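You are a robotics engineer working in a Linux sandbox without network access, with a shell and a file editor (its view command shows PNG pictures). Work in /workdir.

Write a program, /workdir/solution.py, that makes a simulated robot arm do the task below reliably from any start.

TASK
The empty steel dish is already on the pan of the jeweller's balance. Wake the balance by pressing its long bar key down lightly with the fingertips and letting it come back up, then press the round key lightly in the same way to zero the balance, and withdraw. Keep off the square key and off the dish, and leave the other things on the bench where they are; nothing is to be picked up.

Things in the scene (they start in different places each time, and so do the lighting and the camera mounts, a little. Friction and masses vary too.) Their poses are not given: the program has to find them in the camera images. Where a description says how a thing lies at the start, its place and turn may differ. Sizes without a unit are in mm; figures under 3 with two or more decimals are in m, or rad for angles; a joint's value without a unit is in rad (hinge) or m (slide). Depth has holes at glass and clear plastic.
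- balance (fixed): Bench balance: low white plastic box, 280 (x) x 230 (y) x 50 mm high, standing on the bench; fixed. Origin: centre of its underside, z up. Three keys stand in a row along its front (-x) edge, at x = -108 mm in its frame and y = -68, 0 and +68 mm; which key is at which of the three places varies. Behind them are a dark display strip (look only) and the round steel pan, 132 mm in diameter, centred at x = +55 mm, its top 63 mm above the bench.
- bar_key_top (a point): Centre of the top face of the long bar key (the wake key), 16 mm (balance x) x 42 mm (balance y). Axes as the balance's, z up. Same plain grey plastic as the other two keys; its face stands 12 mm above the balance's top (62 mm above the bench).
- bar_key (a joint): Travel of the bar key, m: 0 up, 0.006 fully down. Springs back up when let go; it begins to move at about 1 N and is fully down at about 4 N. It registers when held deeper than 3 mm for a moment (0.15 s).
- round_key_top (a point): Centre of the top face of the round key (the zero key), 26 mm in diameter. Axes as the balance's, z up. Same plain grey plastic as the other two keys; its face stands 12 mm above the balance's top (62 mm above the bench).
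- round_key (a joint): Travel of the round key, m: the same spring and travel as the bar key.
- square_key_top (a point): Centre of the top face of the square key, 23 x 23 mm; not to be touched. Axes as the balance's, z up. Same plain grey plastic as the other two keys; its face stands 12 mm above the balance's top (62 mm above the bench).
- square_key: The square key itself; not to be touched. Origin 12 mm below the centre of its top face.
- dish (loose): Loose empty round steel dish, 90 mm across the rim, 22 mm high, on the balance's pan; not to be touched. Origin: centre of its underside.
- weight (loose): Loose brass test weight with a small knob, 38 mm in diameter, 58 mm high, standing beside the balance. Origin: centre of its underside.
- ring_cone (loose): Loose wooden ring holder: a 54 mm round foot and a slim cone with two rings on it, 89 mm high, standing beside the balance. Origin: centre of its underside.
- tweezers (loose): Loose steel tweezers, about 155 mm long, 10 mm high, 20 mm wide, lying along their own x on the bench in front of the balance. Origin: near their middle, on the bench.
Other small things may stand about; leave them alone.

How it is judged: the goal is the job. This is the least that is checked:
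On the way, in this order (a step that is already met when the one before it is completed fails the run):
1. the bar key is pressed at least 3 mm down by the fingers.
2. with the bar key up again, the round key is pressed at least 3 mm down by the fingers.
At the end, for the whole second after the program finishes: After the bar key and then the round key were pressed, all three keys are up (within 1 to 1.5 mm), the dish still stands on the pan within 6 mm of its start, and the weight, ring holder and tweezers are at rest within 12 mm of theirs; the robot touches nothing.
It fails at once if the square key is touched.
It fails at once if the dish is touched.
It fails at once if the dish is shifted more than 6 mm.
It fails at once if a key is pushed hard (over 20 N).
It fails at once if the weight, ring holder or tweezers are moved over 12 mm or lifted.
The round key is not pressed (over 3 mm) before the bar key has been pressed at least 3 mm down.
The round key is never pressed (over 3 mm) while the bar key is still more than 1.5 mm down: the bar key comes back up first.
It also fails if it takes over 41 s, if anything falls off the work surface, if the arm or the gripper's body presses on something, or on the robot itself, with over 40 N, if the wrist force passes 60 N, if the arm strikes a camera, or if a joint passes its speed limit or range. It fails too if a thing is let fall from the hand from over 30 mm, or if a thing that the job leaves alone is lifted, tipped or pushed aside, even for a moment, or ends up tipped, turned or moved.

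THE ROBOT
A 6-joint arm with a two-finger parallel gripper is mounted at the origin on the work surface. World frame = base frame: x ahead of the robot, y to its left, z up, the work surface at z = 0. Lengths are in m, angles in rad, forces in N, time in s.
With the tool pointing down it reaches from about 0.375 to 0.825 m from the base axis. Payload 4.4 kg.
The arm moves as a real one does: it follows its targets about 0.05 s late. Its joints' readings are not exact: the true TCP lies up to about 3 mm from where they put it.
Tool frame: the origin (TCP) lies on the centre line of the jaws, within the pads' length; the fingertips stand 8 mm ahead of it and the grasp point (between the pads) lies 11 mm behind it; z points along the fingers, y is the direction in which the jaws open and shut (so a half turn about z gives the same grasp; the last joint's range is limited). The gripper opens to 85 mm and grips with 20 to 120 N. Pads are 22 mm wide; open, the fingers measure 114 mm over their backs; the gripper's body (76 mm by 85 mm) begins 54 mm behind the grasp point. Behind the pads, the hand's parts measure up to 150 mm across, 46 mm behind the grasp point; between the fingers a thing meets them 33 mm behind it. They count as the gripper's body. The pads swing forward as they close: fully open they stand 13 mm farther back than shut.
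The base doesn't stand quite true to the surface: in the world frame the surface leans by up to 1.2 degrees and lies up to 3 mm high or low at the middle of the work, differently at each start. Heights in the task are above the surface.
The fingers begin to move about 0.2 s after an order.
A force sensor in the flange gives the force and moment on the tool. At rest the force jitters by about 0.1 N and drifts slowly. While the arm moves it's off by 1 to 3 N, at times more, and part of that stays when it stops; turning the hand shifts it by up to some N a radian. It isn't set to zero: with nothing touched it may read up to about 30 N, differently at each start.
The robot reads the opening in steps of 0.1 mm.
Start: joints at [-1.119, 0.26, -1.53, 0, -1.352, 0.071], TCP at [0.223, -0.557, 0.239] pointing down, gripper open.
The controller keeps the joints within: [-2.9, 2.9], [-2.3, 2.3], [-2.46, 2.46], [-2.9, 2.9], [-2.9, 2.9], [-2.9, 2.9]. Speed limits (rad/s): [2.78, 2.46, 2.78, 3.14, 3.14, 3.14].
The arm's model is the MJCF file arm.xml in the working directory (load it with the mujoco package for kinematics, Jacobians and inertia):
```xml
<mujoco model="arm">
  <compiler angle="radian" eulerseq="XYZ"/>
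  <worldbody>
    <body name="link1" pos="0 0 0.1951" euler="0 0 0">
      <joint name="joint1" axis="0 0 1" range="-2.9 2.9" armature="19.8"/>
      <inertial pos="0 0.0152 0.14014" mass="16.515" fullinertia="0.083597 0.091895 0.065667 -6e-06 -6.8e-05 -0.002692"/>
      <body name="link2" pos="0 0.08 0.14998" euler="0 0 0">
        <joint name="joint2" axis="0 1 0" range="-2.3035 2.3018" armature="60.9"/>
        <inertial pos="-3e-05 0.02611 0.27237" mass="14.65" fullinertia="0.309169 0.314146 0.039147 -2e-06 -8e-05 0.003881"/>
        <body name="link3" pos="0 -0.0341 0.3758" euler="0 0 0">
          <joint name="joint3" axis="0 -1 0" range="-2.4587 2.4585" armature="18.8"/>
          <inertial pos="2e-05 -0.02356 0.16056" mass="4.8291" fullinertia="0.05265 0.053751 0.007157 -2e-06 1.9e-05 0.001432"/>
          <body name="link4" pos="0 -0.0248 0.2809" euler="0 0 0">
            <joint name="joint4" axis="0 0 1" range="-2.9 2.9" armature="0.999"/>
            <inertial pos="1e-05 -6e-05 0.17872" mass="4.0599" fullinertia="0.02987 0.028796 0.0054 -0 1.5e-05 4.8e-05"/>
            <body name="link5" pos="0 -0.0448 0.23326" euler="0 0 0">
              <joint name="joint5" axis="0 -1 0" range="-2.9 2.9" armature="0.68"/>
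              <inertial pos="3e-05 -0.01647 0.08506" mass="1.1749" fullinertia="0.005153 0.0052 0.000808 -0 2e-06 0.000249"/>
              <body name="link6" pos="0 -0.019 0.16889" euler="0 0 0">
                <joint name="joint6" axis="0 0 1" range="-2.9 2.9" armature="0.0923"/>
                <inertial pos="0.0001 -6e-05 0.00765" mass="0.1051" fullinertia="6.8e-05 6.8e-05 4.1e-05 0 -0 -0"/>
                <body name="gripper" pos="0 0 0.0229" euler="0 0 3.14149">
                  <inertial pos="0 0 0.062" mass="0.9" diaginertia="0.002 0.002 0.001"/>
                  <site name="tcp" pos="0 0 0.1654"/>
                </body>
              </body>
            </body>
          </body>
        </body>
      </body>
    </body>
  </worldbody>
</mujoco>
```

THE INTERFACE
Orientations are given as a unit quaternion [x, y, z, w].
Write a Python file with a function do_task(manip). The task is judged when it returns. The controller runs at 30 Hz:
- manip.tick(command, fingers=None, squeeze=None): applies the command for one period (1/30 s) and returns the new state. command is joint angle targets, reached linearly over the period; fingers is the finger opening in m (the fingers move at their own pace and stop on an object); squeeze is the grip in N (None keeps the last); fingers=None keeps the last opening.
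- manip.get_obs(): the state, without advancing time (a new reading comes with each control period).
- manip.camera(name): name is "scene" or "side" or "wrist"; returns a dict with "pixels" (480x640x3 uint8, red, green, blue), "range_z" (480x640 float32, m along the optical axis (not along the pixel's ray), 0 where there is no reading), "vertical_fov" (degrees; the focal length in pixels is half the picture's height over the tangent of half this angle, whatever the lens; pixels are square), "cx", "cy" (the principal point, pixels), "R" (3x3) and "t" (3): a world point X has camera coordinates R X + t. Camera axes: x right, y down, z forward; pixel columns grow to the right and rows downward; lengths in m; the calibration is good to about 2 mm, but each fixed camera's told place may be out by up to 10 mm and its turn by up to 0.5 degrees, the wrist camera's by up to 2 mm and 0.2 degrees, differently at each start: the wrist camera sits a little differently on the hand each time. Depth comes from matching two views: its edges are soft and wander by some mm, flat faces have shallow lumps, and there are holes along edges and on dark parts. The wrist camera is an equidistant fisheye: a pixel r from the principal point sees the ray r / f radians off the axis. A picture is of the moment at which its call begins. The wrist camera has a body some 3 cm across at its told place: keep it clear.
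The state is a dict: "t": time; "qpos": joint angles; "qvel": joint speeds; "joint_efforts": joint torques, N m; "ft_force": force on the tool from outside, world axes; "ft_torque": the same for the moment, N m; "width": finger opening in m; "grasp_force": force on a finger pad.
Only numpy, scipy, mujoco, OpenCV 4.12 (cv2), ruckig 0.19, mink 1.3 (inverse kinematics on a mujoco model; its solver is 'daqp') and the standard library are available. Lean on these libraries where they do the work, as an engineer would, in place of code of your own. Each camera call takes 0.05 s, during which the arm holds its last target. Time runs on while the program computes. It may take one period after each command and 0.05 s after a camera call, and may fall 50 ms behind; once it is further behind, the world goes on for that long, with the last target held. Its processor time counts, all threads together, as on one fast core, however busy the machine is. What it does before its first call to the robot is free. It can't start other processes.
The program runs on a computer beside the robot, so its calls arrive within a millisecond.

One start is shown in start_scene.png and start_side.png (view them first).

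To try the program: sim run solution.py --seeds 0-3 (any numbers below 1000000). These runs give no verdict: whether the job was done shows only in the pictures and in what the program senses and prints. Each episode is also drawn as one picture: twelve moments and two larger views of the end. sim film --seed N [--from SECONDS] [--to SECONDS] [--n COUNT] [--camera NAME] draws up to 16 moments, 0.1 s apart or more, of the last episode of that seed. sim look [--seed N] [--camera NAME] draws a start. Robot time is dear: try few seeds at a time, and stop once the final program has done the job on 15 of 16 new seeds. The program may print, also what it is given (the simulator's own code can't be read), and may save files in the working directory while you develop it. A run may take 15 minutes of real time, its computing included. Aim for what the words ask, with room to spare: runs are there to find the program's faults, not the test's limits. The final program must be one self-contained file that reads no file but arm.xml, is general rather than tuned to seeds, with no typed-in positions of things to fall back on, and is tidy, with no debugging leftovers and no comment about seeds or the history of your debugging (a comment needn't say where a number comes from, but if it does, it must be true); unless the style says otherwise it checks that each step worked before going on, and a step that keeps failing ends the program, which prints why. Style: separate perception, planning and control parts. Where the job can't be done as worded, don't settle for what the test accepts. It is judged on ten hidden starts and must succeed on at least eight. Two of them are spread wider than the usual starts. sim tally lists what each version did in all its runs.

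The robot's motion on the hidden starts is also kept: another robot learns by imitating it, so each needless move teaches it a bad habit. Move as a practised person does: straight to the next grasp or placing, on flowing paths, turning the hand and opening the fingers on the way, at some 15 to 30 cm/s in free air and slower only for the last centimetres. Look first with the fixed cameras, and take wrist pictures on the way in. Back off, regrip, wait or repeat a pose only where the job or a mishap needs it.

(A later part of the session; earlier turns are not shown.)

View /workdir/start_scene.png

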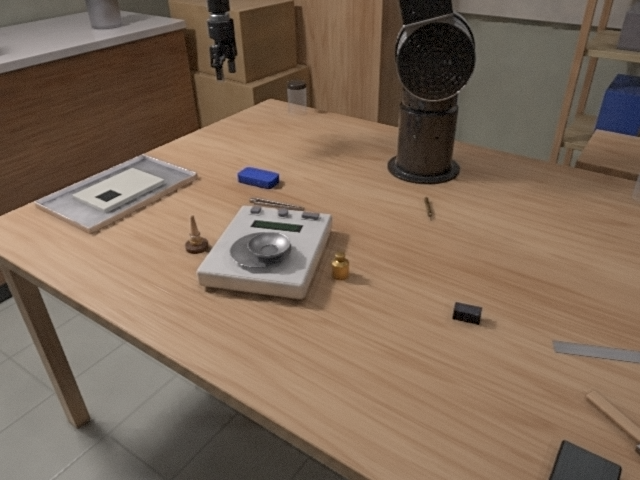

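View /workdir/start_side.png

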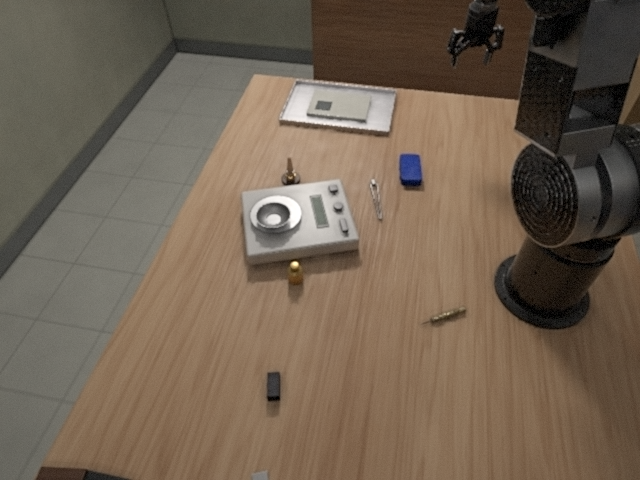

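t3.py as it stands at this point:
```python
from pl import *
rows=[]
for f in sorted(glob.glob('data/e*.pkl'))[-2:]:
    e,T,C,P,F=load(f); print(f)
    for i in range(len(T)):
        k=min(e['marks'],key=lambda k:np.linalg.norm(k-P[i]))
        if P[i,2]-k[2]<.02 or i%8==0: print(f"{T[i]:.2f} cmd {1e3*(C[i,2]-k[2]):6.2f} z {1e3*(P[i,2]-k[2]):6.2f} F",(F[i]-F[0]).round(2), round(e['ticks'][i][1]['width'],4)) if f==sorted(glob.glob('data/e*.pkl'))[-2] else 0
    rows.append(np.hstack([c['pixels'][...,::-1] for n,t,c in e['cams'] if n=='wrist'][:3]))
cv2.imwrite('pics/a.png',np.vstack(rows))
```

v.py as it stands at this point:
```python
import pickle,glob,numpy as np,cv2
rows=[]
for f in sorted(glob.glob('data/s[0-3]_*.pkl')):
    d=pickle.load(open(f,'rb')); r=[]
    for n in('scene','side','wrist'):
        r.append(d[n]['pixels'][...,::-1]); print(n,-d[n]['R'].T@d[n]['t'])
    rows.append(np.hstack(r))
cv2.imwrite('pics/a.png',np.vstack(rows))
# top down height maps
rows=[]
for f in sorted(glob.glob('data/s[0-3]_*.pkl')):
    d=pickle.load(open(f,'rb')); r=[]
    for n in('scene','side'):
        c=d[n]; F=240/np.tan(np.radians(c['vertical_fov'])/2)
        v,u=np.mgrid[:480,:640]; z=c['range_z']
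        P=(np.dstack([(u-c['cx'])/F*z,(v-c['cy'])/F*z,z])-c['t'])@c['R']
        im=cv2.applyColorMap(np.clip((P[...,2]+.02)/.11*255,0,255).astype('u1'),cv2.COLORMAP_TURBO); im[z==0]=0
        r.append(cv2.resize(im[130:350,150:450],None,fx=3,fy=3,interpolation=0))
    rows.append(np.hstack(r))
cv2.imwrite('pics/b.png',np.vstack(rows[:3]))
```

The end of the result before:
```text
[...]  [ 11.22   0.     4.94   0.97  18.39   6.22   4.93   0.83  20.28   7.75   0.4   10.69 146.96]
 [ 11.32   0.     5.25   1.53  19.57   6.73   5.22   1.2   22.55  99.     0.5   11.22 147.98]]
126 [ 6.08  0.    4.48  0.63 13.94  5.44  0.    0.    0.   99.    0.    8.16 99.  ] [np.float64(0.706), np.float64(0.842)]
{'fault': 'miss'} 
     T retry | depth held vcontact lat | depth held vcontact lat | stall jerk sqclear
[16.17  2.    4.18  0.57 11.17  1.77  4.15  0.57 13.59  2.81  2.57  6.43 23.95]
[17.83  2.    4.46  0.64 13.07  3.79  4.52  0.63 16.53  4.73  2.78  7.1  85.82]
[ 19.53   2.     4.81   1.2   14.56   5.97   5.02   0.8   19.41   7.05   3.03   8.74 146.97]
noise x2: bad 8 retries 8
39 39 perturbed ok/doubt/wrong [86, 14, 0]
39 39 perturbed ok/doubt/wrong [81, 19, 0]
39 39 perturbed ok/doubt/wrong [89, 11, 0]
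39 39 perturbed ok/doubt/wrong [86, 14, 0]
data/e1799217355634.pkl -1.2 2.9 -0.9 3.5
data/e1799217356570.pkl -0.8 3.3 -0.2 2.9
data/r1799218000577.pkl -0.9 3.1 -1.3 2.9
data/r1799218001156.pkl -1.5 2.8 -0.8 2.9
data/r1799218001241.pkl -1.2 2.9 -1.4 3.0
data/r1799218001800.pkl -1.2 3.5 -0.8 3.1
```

```bash
cd /workdir; sed -n '1,65p;285,520p' solution.py; awk 'length>120' solution.py
```

```bash
cd /workdir; sim run solution.py --seeds 100-105
```

```text
"""Wake a jeweller's balance with its bar key, then zero it with its round key.

The fixed cameras find the balance and its bar key. A wrist picture on the way in tells the round
key from the square one and sharpens their places. Each key is pressed with the shut fingertips,
by feel, to a depth between its switching point and its end stop. Units: m, rad, N, s.
"""
from dataclasses import dataclass, replace

import cv2
import mink
import mujoco
import numpy as np
import ruckig
from scipy import linalg, ndimage

cv2.setNumThreads(1)

# The balance, in its own frame.
BODY_SIZE = np.array([0.280, 0.230])
BODY_HEIGHT = 0.050
KEY_HEIGHT = 0.012
KEY_PLACES = np.array([[-0.108, -0.068], [-0.108, 0.0], [-0.108, 0.068]])
KEY_PRELOAD = 1.0
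KEY_STIFFNESS = 500.0
KEY_UP_TOLERANCE = 0.0015

# The robot.
PERIOD = 1 / 30
FINGERTIP = 0.008           # ahead of the TCP
NEAREST_REACH = 0.40
FARTHEST_REACH = 0.83
SERVO_GIVE = 0.008          # the arm trails its target by this many m per m/s^2 of vertical acceleration

# Heights of the fingertips over the key tops.
HOVER_GAP = 0.140
HOP_GAP = 0.030
FEEL_GAP = 0.010            # force readings are used from here down
CREEP_GAP = 0.005

# A key registers at 3 mm and meets a stiff stop at 6 mm.
PRESS_DEPTH = 0.0045
HELD_DEPTH = 0.0036
HOLD_TIME = 0.25
PRESS_TIMEOUT = 4.0
FORCE_LIMIT = 7.0

# Speed, acceleration and jerk. A low jerk on the way down keeps the arm from ringing at the key.
TRAVEL = np.array([0.28, 0.6, 1.5])
LIFT = np.array([0.20, 0.6, 2.0])
DESCENT = np.array([0.20, 0.25, 0.5])
CREEP = np.array([0.012, 0.06, 0.6])

# Standard deviation of a key top's expected height: by sight, and after touching a neighbour.
SEEN_ERROR = 0.002
FELT_ERROR = 0.001

# Time before arriving over a key at which the hand starts down: from hover height, and in a hop.
SWING_LEAD = 1.1
HOP_LEAD = 0.7

LOOK_DISTANCE = 0.045       # way still to go when the keys are photographed
ATTEMPTS = 3


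class StepFailed(Exception):
    low = np.abs(height - KEY_HEIGHT / 2) < 0.015
    offset, height = np.abs(balance.to_local(points[low]) - KEY_PLACES[balance.places[name]]), height[low]
    face = height[(offset < [0.005, 0.008]).all(axis=1)]
    ground = height[(offset < [0.026, 0.040]).all(axis=1) & (offset > [0.018, 0.026]).any(axis=1)]
    if len(face) < 8 or len(ground) < 30:
        return np.inf
    return KEY_HEIGHT - (np.median(face) - np.median(ground))


class KeyFeel:
    """Finds the height of a key's top by fitting its spring to the force felt on the way down.

    The fit allows for the sensor's unknown offset and for its wander, which grows with the arm's
    speed. The expected height serves as a prior.
    """

    def __init__(self, expected_top, uncertainty):
        errors = np.arange(-0.006, 0.006, 0.0001)
        self.candidates = expected_top + errors
        self.prior = (errors / uncertainty) ** 2
        self.heights, self.forces = np.empty(0), np.empty(0)
        self.top, self.depth, self.load = expected_top, 0.0, 0.0

    def add(self, tip_height, force):
        self.heights, self.forces = np.append(self.heights, tip_height), np.append(self.forces, force)
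        if len(self.heights) < 2:
            return
        depths = np.maximum(self.candidates - self.heights[:, None], 0.0)
        spring = KEY_PRELOAD * np.minimum(depths / 0.0003, 1.0) + KEY_STIFFNESS * depths
        residuals = (self.forces - self.forces[0])[:, None] - spring
        noise = 0.2 + 5.0 * np.abs(np.gradient(self.heights, PERIOD))
        correlation = linalg.toeplitz(0.9 ** np.arange(len(noise))) + 0.7 * np.eye(len(noise))
        covariance = np.outer(noise, noise) * correlation + 100.0
        best = np.argmin(np.sum(residuals * np.linalg.solve(covariance, residuals), axis=0) + self.prior)
        in_air = max(np.count_nonzero(depths[:, best] == 0), 1)
        self.top, self.depth = self.candidates[best], depths[-1, best]
        self.load = force - np.median(self.forces[:in_air][-12:])

    @property
    def held(self):
        """Whether position and force both put the key past its switching point."""
        return self.depth > HELD_DEPTH and self.load > KEY_PRELOAD + KEY_STIFFNESS * 0.0025


# ------------------------------------------------------------------ planning

def hover_pose(balance, name, pose):
    """Fingertip pose (x, y, z, yaw) over a key, square to the balance, with the least turn of the wrist."""
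    x, y, z = balance.key_top(name)
    if np.hypot(x, y) > FARTHEST_REACH:
        raise StepFailed(f"the {name} key is out of reach")
    carried = pose[3] + wrap(np.arctan2(y, x) - np.arctan2(pose[1], pose[0]))
    return np.array([x, y, z + HOVER_GAP, carried + wrap(balance.yaw - carried, np.pi)])


def overview_pose(balance, pose):
    """A pose from which the wrist camera has the whole row of keys well in view."""
    return np.append(balance.to_world(KEY_PLACES[1], KEY_HEIGHT + HOVER_GAP), pose[3])


def withdrawn_pose(pose):
    """Drawn back from the keys towards the base."""
    radius = np.hypot(pose[0], pose[1])
    back = np.clip(radius - NEAREST_REACH, 0.0, 0.06)
    return np.append(pose[:2] * (1 - back / radius), pose[2:])


# ------------------------------------------------------------------- control

class Channel:
    """Jerk-limited motion of a few coordinates that can be given a new goal at any time."""

    def __init__(self, position):
        self.generator = ruckig.Ruckig(len(position))
        self.trajectory = ruckig.Trajectory(len(position))
        self.request = ruckig.InputParameter(len(position))
        self.request.synchronization = ruckig.Synchronization.Phase
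        self.request.current_position = list(position)
        self.aim(position, np.ones((3, len(position))))

    @property
    def position(self):
        return np.array(self.request.current_position)

    @property
    def acceleration(self):
        return np.array(self.request.current_acceleration)

    @property
    def goal(self):
        return np.array(self.request.target_position)

    @property
    def time_left(self):
        return max(self.trajectory.duration - self.clock, 0.0)

    def aim(self, goal, limits, end_velocity=0.0):
        request = self.request
        request.target_position = list(goal)
        request.target_velocity = [end_velocity] * len(goal)
        request.max_velocity, request.max_acceleration, request.max_jerk = np.reshape(limits, (3, -1)).tolist()
        self.generator.calculate(request, self.trajectory)
        self.clock = 0.0

    def advance(self, interval):
        self.clock += interval
        request = self.request
        request.current_position, request.current_velocity, request.current_acceleration = \
            self.trajectory.at_time(self.clock)


class Arm:
    """Moves the shut fingertips, pointing down.

    Their pose is the sum of two motions that may overlap, which rounds every corner:
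    `travel` (x, y, z, yaw) at hover height and `dip`, straight down from there.
    """

    def __init__(self, manip):
        self.manip = manip
        model = mujoco.MjModel.from_xml_path("arm.xml")
        self.commanded, self.measured = mink.Configuration(model), mink.Configuration(model)
        self.task = mink.FrameTask("tcp", "site", position_cost=1.0, orientation_cost=0.3)
        self.joint_limits = [mink.ConfigurationLimit(model)]
        self.state = manip.get_obs()
        self.commanded.update(np.array(self.state["qpos"]))
        self.travel, self.dip = Channel(self.tip()), Channel([0.0])
        self.travel_limits = None

    def tip(self):
        """The measured fingertip pose (x, y, z, yaw)."""
        self.measured.update(np.array(self.state["qpos"]))
        tcp = self.measured.get_transform_frame_to_world("tcp", "site")
        return np.append(tcp.apply(np.array([0.0, 0.0, FINGERTIP])), tcp.rotation().compute_yaw_radians())

    def way_left(self):
        return np.linalg.norm((self.travel.goal - self.travel.position)[:3])

    def travel_to(self, pose):
        """Set off on a straight line; if already under way, bend the path towards the new goal."""
        if self.travel.time_left == 0:
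            way = pose - self.travel.position
            share = np.abs(way) / max(np.linalg.norm(way[:3]), 0.01)
            self.travel_limits = np.outer(TRAVEL, np.maximum(share, [0.5, 0.5, 0.5, 1.0]))
        self.travel.aim(pose, self.travel_limits)

    def dip_to(self, height, limits, end_velocity=0.0):
        self.dip.aim([height - self.travel.goal[2]], limits, end_velocity)

    def step(self):
        """Advance both motions by one control period."""
        self.travel.advance(PERIOD)
        self.dip.advance(PERIOD)
        x, y, z, yaw = self.travel.position
        z += self.dip.position[0] + SERVO_GIVE * self.dip.acceleration[0]
        down = mink.SO3.from_z_radians(yaw) @ mink.SO3.from_x_radians(np.pi)
        self.task.set_target(mink.SE3.from_rotation_and_translation(
            down, np.array([x, y, z + FINGERTIP])))
        for _ in range(2):
            velocity = mink.solve_ik(self.commanded, [self.task], PERIOD, "daqp", damping=1e-8,
                                     limits=self.joint_limits)
            self.commanded.integrate_inplace(velocity, PERIOD)
        self.state = self.manip.tick(self.commanded.q, fingers=0.0)

    def run_until(self, condition):
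        while not condition():
            self.step()

    def finish(self):
        self.run_until(lambda: self.travel.time_left == 0 and self.dip.time_left == 0)

    def descend(self, key_height):
        """Start down towards a key, slowing to a creep just above it."""
        self.dip_to(key_height + CREEP_GAP, DESCENT, end_velocity=-CREEP[0])

    def press(self, key_height, uncertainty):
        """Carry a descent on into the key and hold it down; returns what was felt."""
        feel = KeyFeel(key_height, uncertainty)
        self.run_until(lambda: self.dip.time_left < PERIOD or self.tip()[2] < key_height + FEEL_GAP)
        creeping, held = False, 0.0
        for _ in range(round(PRESS_TIMEOUT / PERIOD)):
            feel.add(self.tip()[2], self.state["ft_force"][2])
            if feel.load > FORCE_LIMIT:
                raise StepFailed(f"the fingertips met {feel.load:.0f} N")
            held = held + PERIOD if feel.held else 0.0
            if held > HOLD_TIME:
                return feel
            creeping = creeping or self.dip.time_left < PERIOD
            if creeping:
                self.dip_to(feel.top - PRESS_DEPTH, CREEP)
            self.step()
        raise StepFailed("no key spring was felt")

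    def release(self, key_height, gap):
        """Start lifting to a gap over the key; returns as soon as the fingertips are off it."""
        self.dip_to(key_height + gap, LIFT)
        self.run_until(lambda: self.tip()[2] > key_height or self.dip.time_left == 0)

    def back_off(self):
        self.dip.aim([0.0], LIFT)
        self.finish()


# ---------------------------------------------------------------------- task

def look_again(arm, balance):
    """After a mishap: read the keys at rest, from over the middle of their row."""
    print("Taking a second look at the keys.")
    arm.back_off()
    arm.travel_to(overview_pose(balance, arm.travel.goal))
    arm.finish()
    for _ in range(ATTEMPTS):
        seen = read_keys(View(arm.manip, "wrist"), balance)
        if seen:
            return seen
        arm.step()
    raise StepFailed("the wrist camera cannot tell the keys apart")


def head_for(arm, balance, name, lead):
    """Travel to a key, and start down towards it `lead` seconds before arriving over it."""
    arm.travel_to(hover_pose(balance, name, arm.travel.position))
    arm.run_until(lambda: arm.travel.time_left <= lead)
    arm.descend(balance.key_top(name)[2])


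def approach_bar_key(arm, balance):
    """Swing in and down towards the bar key, reading the keys on the way."""
    head_for(arm, balance, "bar", SWING_LEAD)
    arm.run_until(lambda: arm.way_left() < LOOK_DISTANCE)
    seen = read_keys(View(arm.manip, "wrist"), balance)
    if seen is None or seen.places["bar"] != balance.places["bar"]:
        arm.back_off()
        seen = seen or look_again(arm, balance)
    head_for(arm, seen, "bar", SWING_LEAD)
    return seen
```

```text
seed 100: ran (11.95 s)
  peaks (forces smoothed over 0.04 s; joint_speed as a share of its limit): {'wrist_N': 4.26, 'joint_speed': 0.26}
  printed:
    The bar key is held 4.6 mm down with 2.9 N.
    The round key is held 4.5 mm down with 3.1 N.
    Done: the bar key and then the round key were pressed, and both are up again.
seed 101: ran (10.55 s)
  peaks (forces smoothed over 0.04 s; joint_speed as a share of its limit): {'wrist_N': 4.33, 'joint_speed': 0.2}
  printed:
    The bar key is held 4.6 mm down with 2.9 N.
    The round key is held 4.4 mm down with 2.5 N.
    Done: the bar key and then the round key were pressed, and both are up again.
seed 102: ran (10.72 s)
  peaks (forces smoothed over 0.04 s; joint_speed as a share of its limit): {'wrist_N': 4.52, 'joint_speed': 0.24}
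  printed:
    The bar key is held 4.6 mm down with 2.8 N.
    The round key is held 4.5 mm down with 2.9 N.
    Done: the bar key and then the round key were pressed, and both are up again.
seed 103: ran (11.15 s)
  peaks (forces smoothed over 0.04 s; joint_speed as a share of its limit): {'wrist_N': 4.04, 'joint_speed': 0.24}
  printed:
    The bar key is held 4.5 mm down with 3.0 N.
    The round key is held 4.4 mm down with 3.0 N.
    Done: the bar key and then the round key were pressed, and both are up again.
seed 104: ran (11.15 s)
  peaks (forces smoothed over 0.04 s; joint_speed as a share of its limit): {'wrist_N': 4.17, 'joint_speed': 0.24}
  printed:
    The bar key is held 4.6 mm down with 3.2 N.
    The round key is held 4.5 mm down with 3.1 N.
    Done: the bar key and then the round key were pressed, and both are up again.
seed 105: ran (11.32 s)
  peaks (forces smoothed over 0.04 s; joint_speed as a share of its limit): {'wrist_N': 3.85, 'joint_speed': 0.24}
  printed:
    The bar key is held 4.6 mm down with 3.2 N.
    The round key is held 4.5 mm down with 2.6 N.
    Done: the bar key and then the round key were pressed, and both are up again.
seed 100 drawn, picture: /workdir/pics/film_16_100.png
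seed 101 drawn, picture: /workdir/pics/film_16_101.png
seed 102 drawn, picture: /workdir/pics/film_16_102.png
seed 103 drawn, picture: /workdir/pics/film_16_103.png
seed 104 drawn, picture: /workdir/pics/film_16_104.png
seed 105 drawn, picture: /workdir/pics/film_16_105.png
6 run
```

```bash
cd /workdir; sim run solution.py --seeds 106-115 | grep -v drawn | tee run2.txt; sim film --seed 100 --from 5.6 --to 9.0 --n 2 --camera wrist
```

```text
seed 106: ran (10.85 s)
  peaks (forces smoothed over 0.04 s; joint_speed as a share of its limit): {'wrist_N': 4.4, 'joint_speed': 0.22}
  printed:
    The bar key is held 4.5 mm down with 2.9 N.
    The round key is held 4.4 mm down with 2.7 N.
    Done: the bar key and then the round key were pressed, and both are up again.
seed 107: ran (10.82 s)
  peaks (forces smoothed over 0.04 s; joint_speed as a share of its limit): {'wrist_N': 4.67, 'joint_speed': 0.21}
  printed:
    The bar key is held 4.6 mm down with 3.3 N.
    The round key is held 4.4 mm down with 3.1 N.
    Done: the bar key and then the round key were pressed, and both are up again.
seed 108: ran (11.52 s)
  peaks (forces smoothed over 0.04 s; joint_speed as a share of its limit): {'wrist_N': 4.42, 'joint_speed': 0.24}
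  printed:
    The bar key is held 4.5 mm down with 2.8 N.
    The round key is held 4.5 mm down with 3.0 N.
    Done: the bar key and then the round key were pressed, and both are up again.
seed 109: ran (11.82 s)
  peaks (forces smoothed over 0.04 s; joint_speed as a share of its limit): {'wrist_N': 3.9, 'joint_speed': 0.23}
  printed:
    The bar key is held 4.5 mm down with 2.8 N.
    The round key is held 4.4 mm down with 3.0 N.
    Done: the bar key and then the round key were pressed, and both are up again.
seed 110: ran (10.85 s)
  peaks (forces smoothed over 0.04 s; joint_speed as a share of its limit): {'wrist_N': 4.17, 'joint_speed': 0.22}
  printed:
    The bar key is held 4.5 mm down with 3.4 N.
    The round key is held 4.4 mm down with 3.2 N.
    Done: the bar key and then the round key were pressed, and both are up again.
seed 111: ran (10.4 s, 0.05 s of it while the program computed)
  peaks (forces smoothed over 0.04 s; joint_speed as a share of its limit): {'wrist_N': 4.02, 'joint_speed': 0.21}
  printed:
    The bar key is held 4.6 mm down with 3.2 N.
    The round key is held 4.5 mm down with 3.1 N.
    Done: the bar key and then the round key were pressed, and both are up again.
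seed 112: ran (11.72 s)
  peaks (forces smoothed over 0.04 s; joint_speed as a share of its limit): {'wrist_N': 3.9, 'joint_speed': 0.27}
  printed:
    The bar key is held 4.6 mm down with 3.1 N.
    The round key is held 4.5 mm down with 3.3 N.
    Done: the bar key and then the round key were pressed, and both are up again.
seed 113: ran (10.95 s)
  peaks (forces smoothed over 0.04 s; joint_speed as a share of its limit): {'wrist_N': 3.99, 'joint_speed': 0.22}
  printed:
    The bar key is held 4.6 mm down with 2.8 N.
    The round key is held 4.5 mm down with 3.0 N.
    Done: the bar key and then the round key were pressed, and both are up again.
seed 114: ran (10.35 s)
  peaks (forces smoothed over 0.04 s; joint_speed as a share of its limit): {'wrist_N': 4.08, 'joint_speed': 0.21}
  printed:
    The bar key is held 4.5 mm down with 3.1 N.
    The round key is held 4.4 mm down with 3.1 N.
    Done: the bar key and then the round key were pressed, and both are up again.
seed 115: ran (10.58 s)
  peaks (forces smoothed over 0.04 s; joint_speed as a share of its limit): {'wrist_N': 4.06, 'joint_speed': 0.2}
  printed:
    The bar key is held 4.5 mm down with 2.8 N.
    The round key is held 4.4 mm down with 3.4 N.
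    Done: the bar key and then the round key were pressed, and both are up again.
10 run
picture: /workdir/pics/part_0_100.png
```

```bash
cd /workdir; cat > mont.py <<'E'
import subprocess,cv2,numpy as np
T={100:11.95,101:10.55,102:10.72,103:11.15,104:11.15,105:11.32,106:10.85,107:10.82,108:11.52,109:11.82,110:10.85,111:10.4,112:11.72,113:10.95,114:10.35,115:10.58}
ims=[]
for s,t in T.items():
    o=subprocess.run(f'sim film --seed {s} --from {t-6.2:.2f} --to {t-2.85:.2f} --n 2 --camera wrist',shell=True,capture_output=True,text=True).stdout
    im=cv2.imread(o.split()[-1]); 
    if s==100: print(im.shape)
    im=cv2.resize(im,(900,int(900*im.shape[0]/im.shape[1]))); im=im[:int(im.shape[0]*.78)].copy(); cv2.putText(im,str(s),(5,50),0,.8,(0,0,255),2); ims.append(im)
cv2.imwrite('pics/a.png',np.vstack([np.hstack(ims[i:i+2]) for i in range(0,16,2)]))
e=[cv2.resize(cv2.imread(__import__('glob').glob(f'pics/film_*_{s}.png')[-1])[675:,600:],(480,360)) for s in T]
cv2.imwrite('pics/b.png',np.vstack([np.hstack(e[i:i+4]) for i in range(0,16,4)]))
E
python mont.py; sim tally
```

View /workdir/pics/a.png

View /workdir/pics/b.png

```text
(450, 1200, 3)
version 1, grab.py: 4 runs, on seeds 0-3; peak wrist force 0 N, highest fall 0 mm, largest shift of a thing to be left alone 0 mm
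version 2, exp.py: 2 runs, on seeds 1-2; peak wrist force 22 N, highest fall 0 mm, largest shift of a thing to be left alone 0 mm
version 3, dev.py: 4 runs, on seeds 0-3; peak wrist force 4 N, highest fall 0 mm, largest shift of a thing to be left alone 0 mm
version 4, solution.py as it stands: 16 runs, on seeds 100-115; peak wrist force 5 N, highest fall 0 mm, largest shift of a thing to be left alone 0 mm
```

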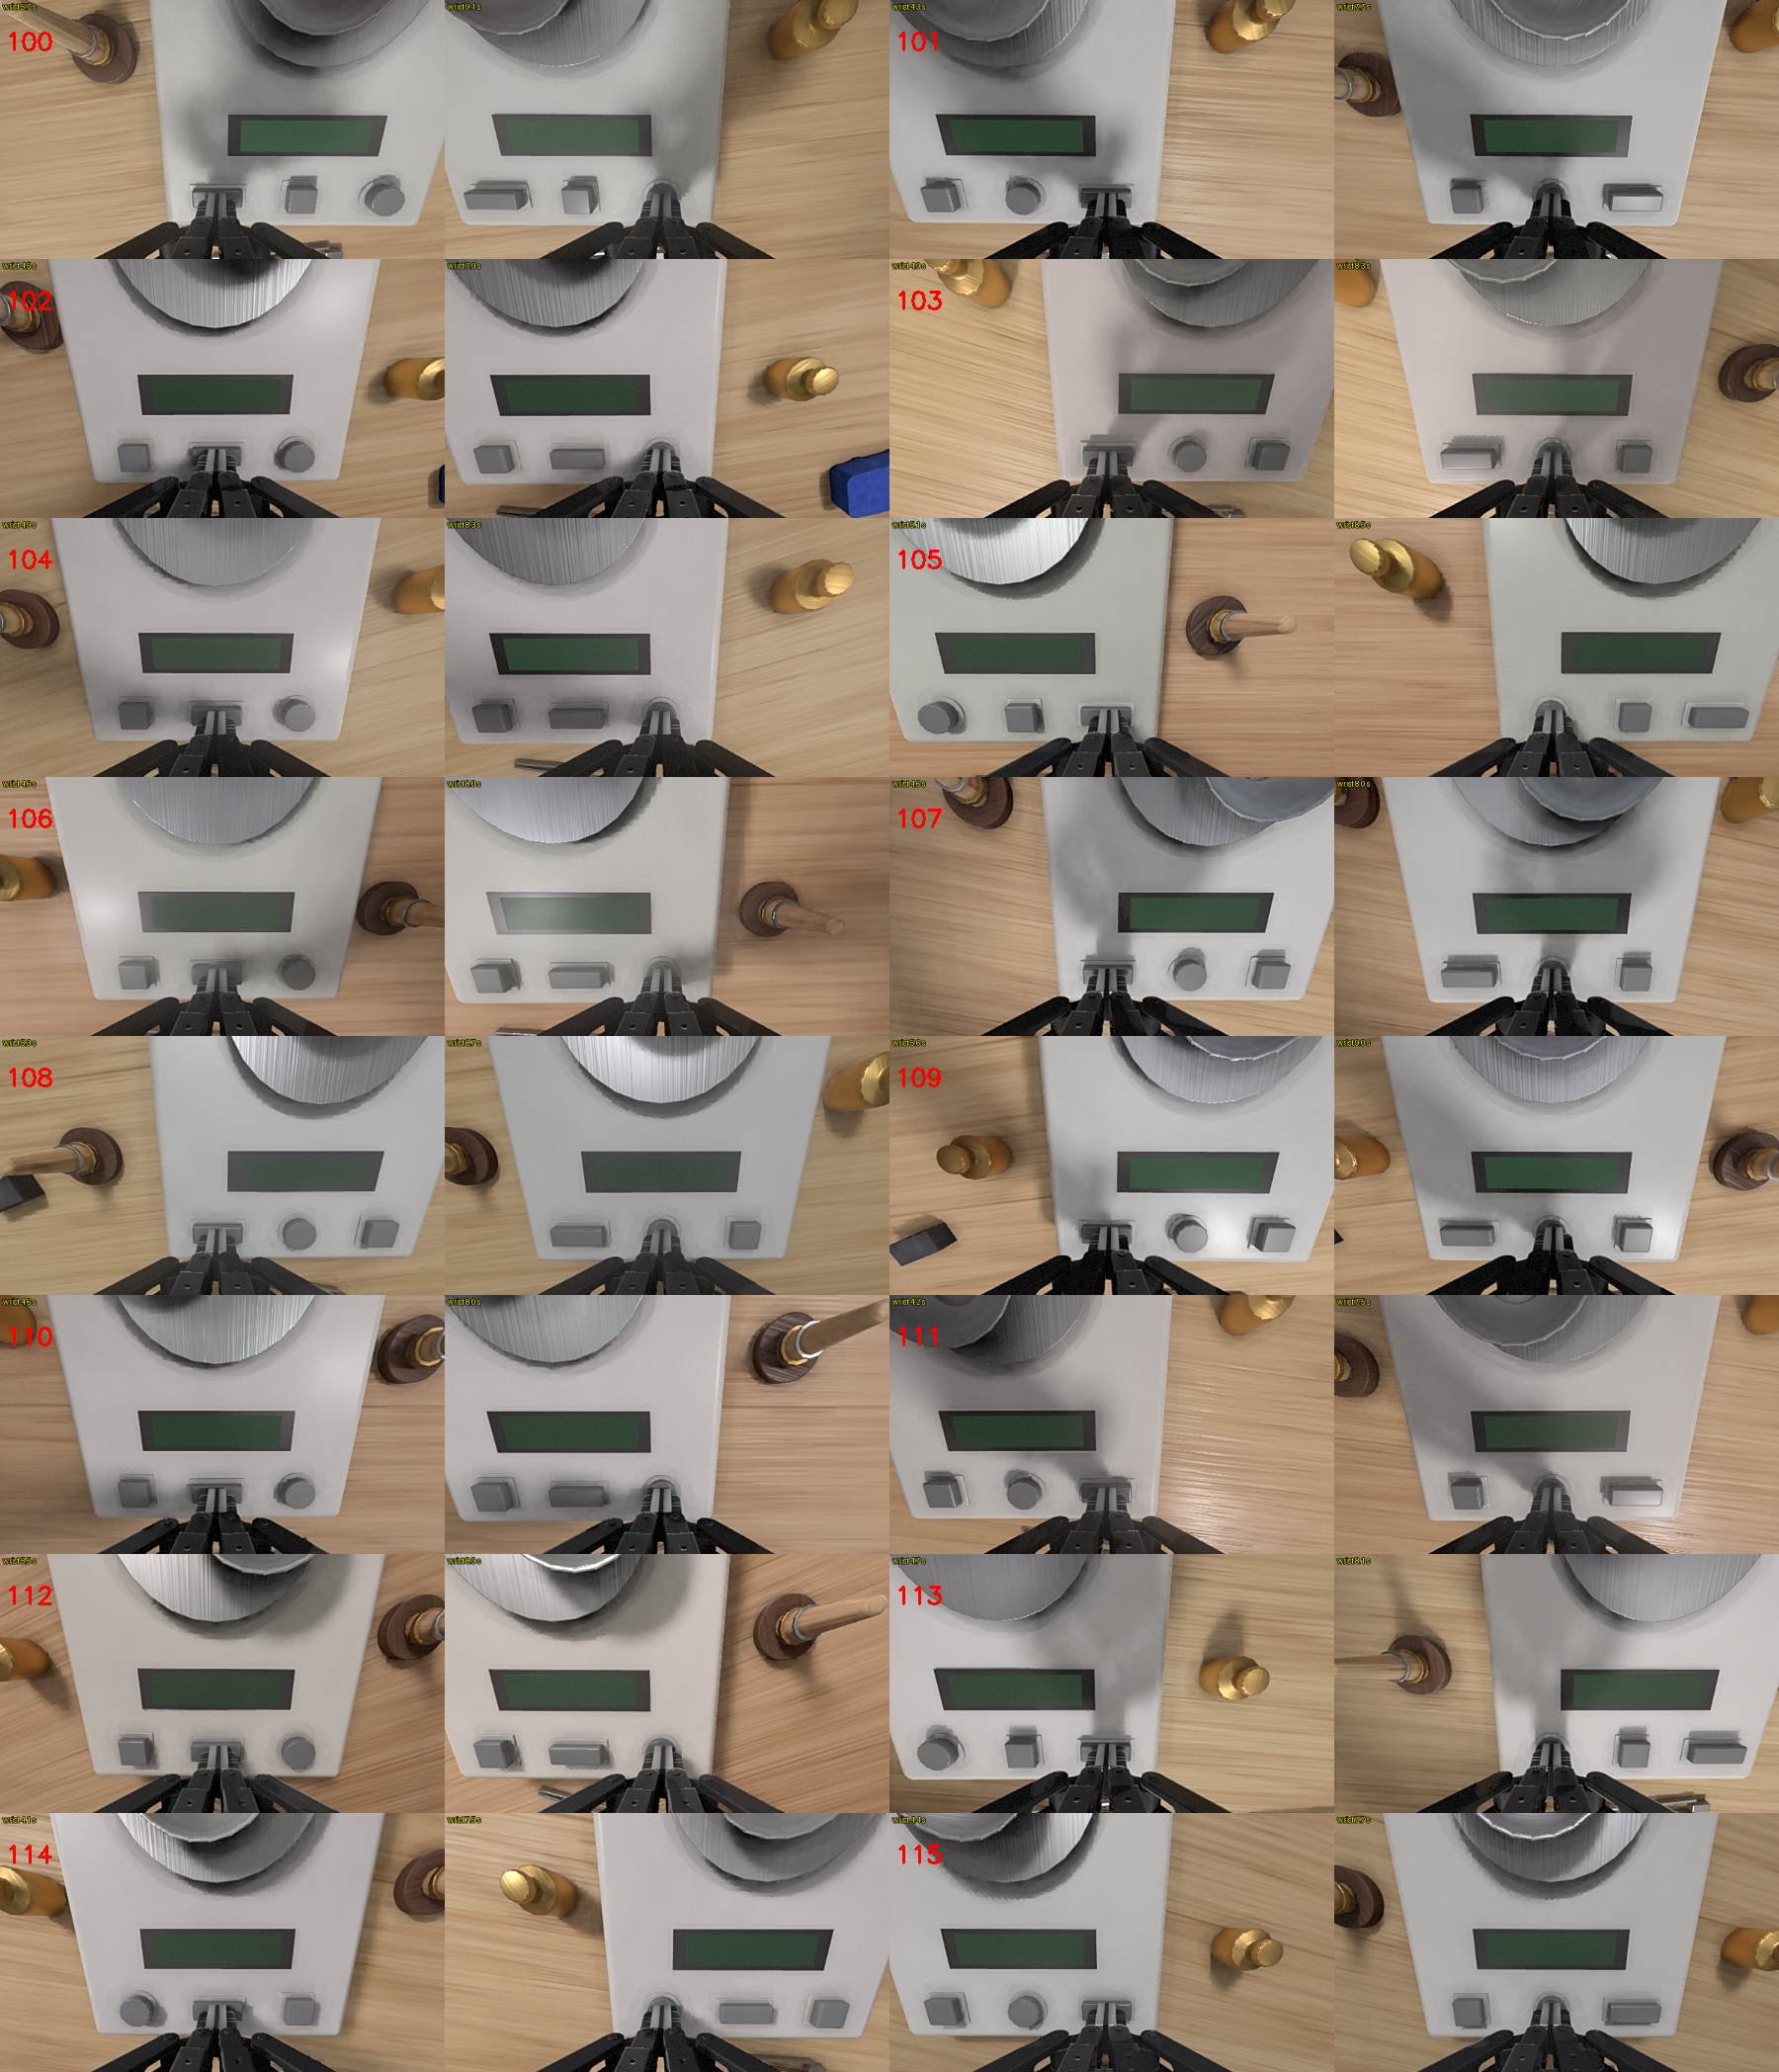

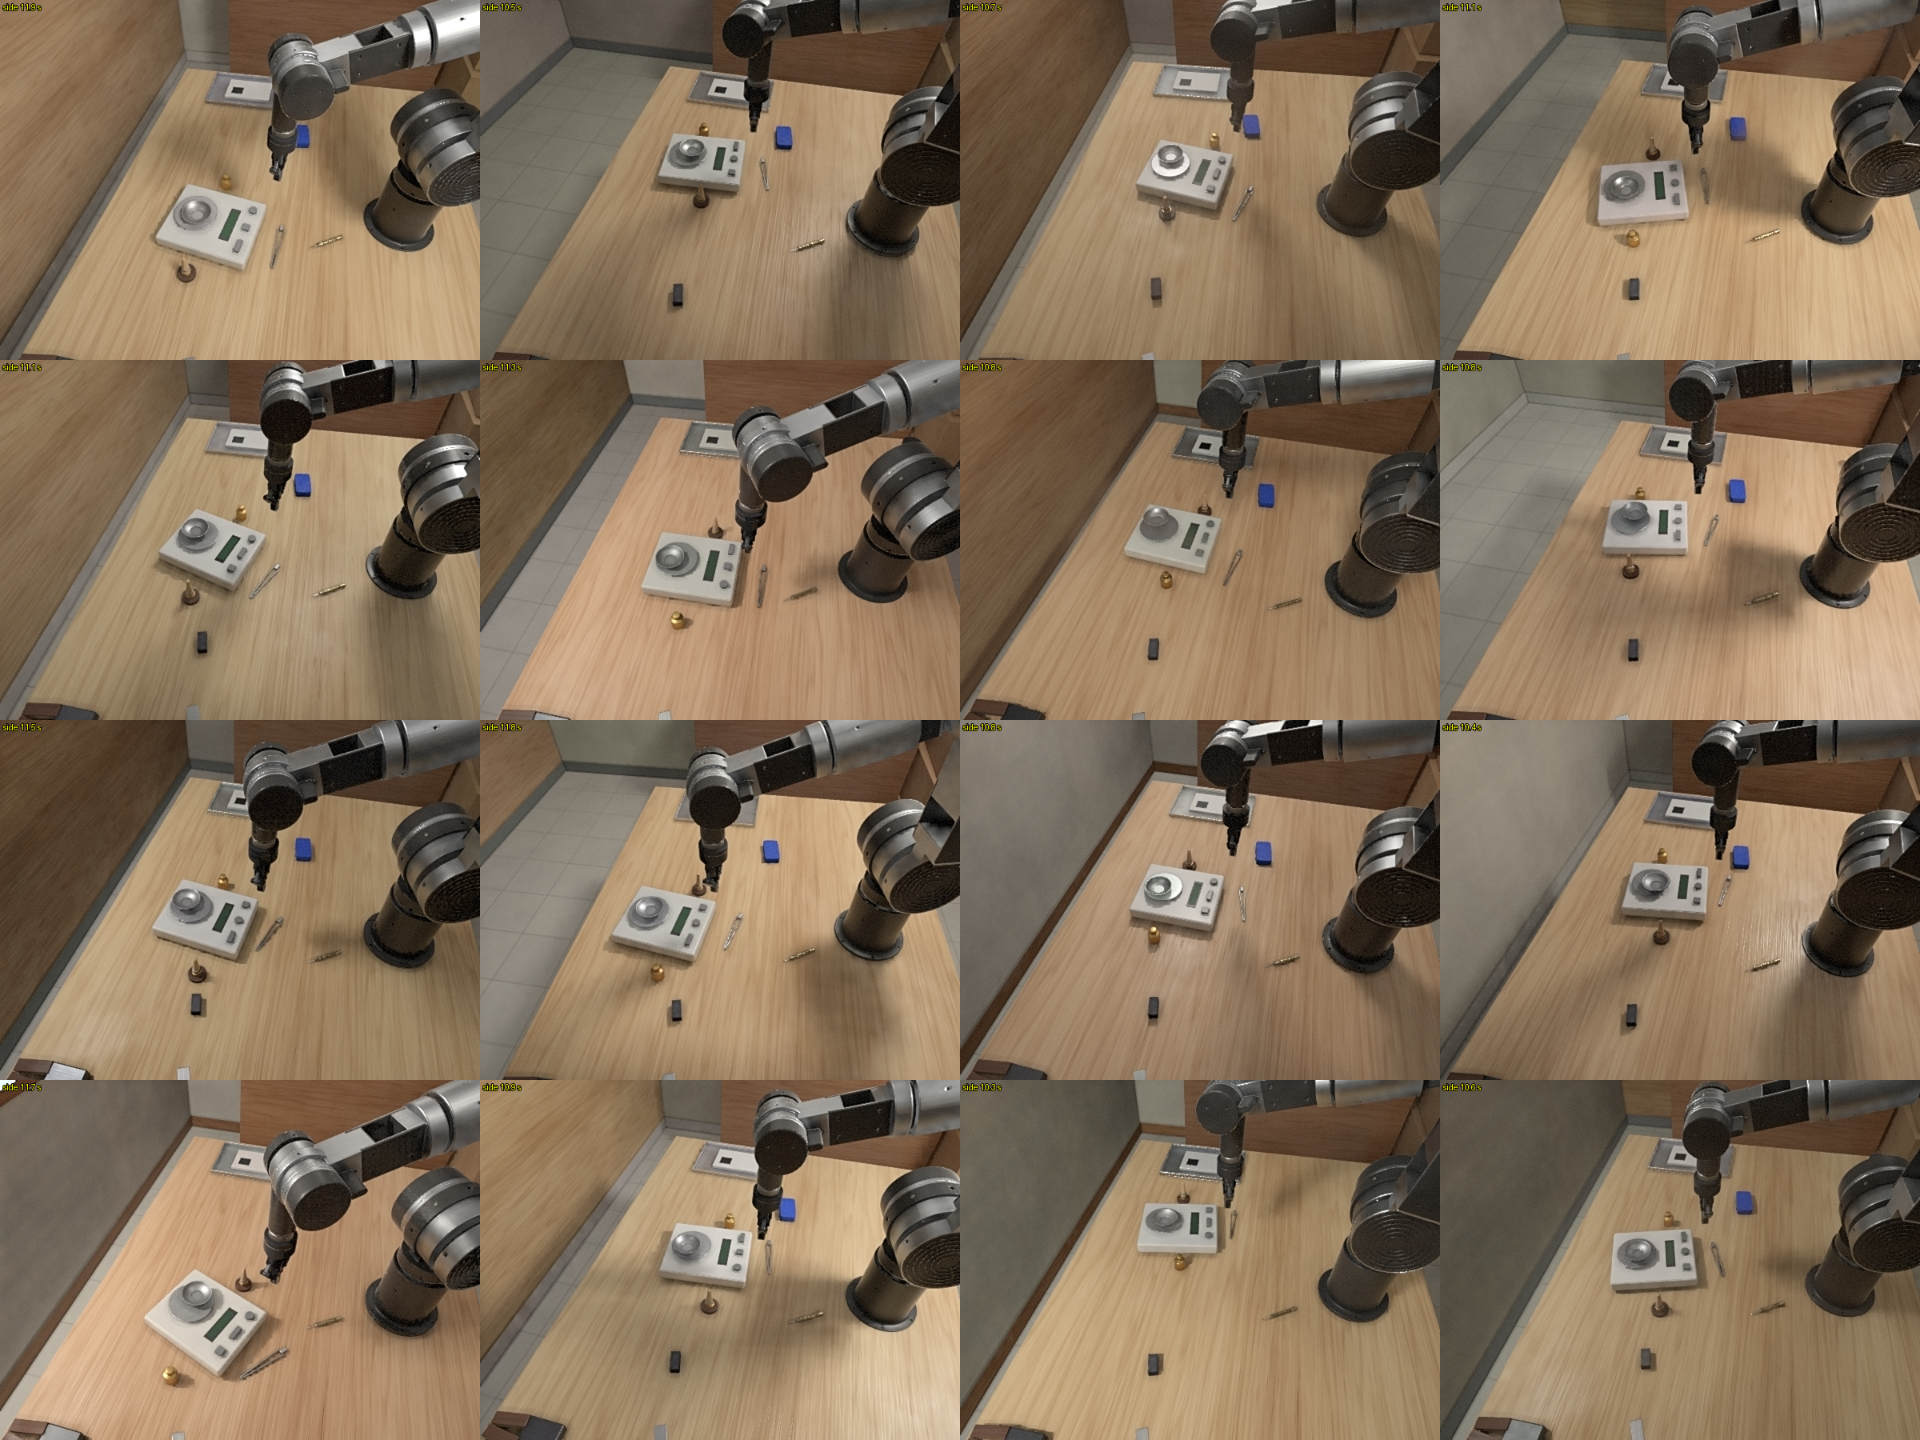

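```bash
cd /workdir; mkdir -p scratch; for f in *.py run2.txt data; do [ "$f" = solution.py ] || mv "$f" scratch/; done; rm -rf __pycache__; ls; sim tally | tail -1
```

```text
arm.xml
pics
scratch
solution.py
start_scene.png
start_side.png
version 4, solution.py as it stands: 16 runs, on seeds 100-115; peak wrist force 5 N, highest fall 0 mm, largest shift of a thing to be left alone 0 mm
```

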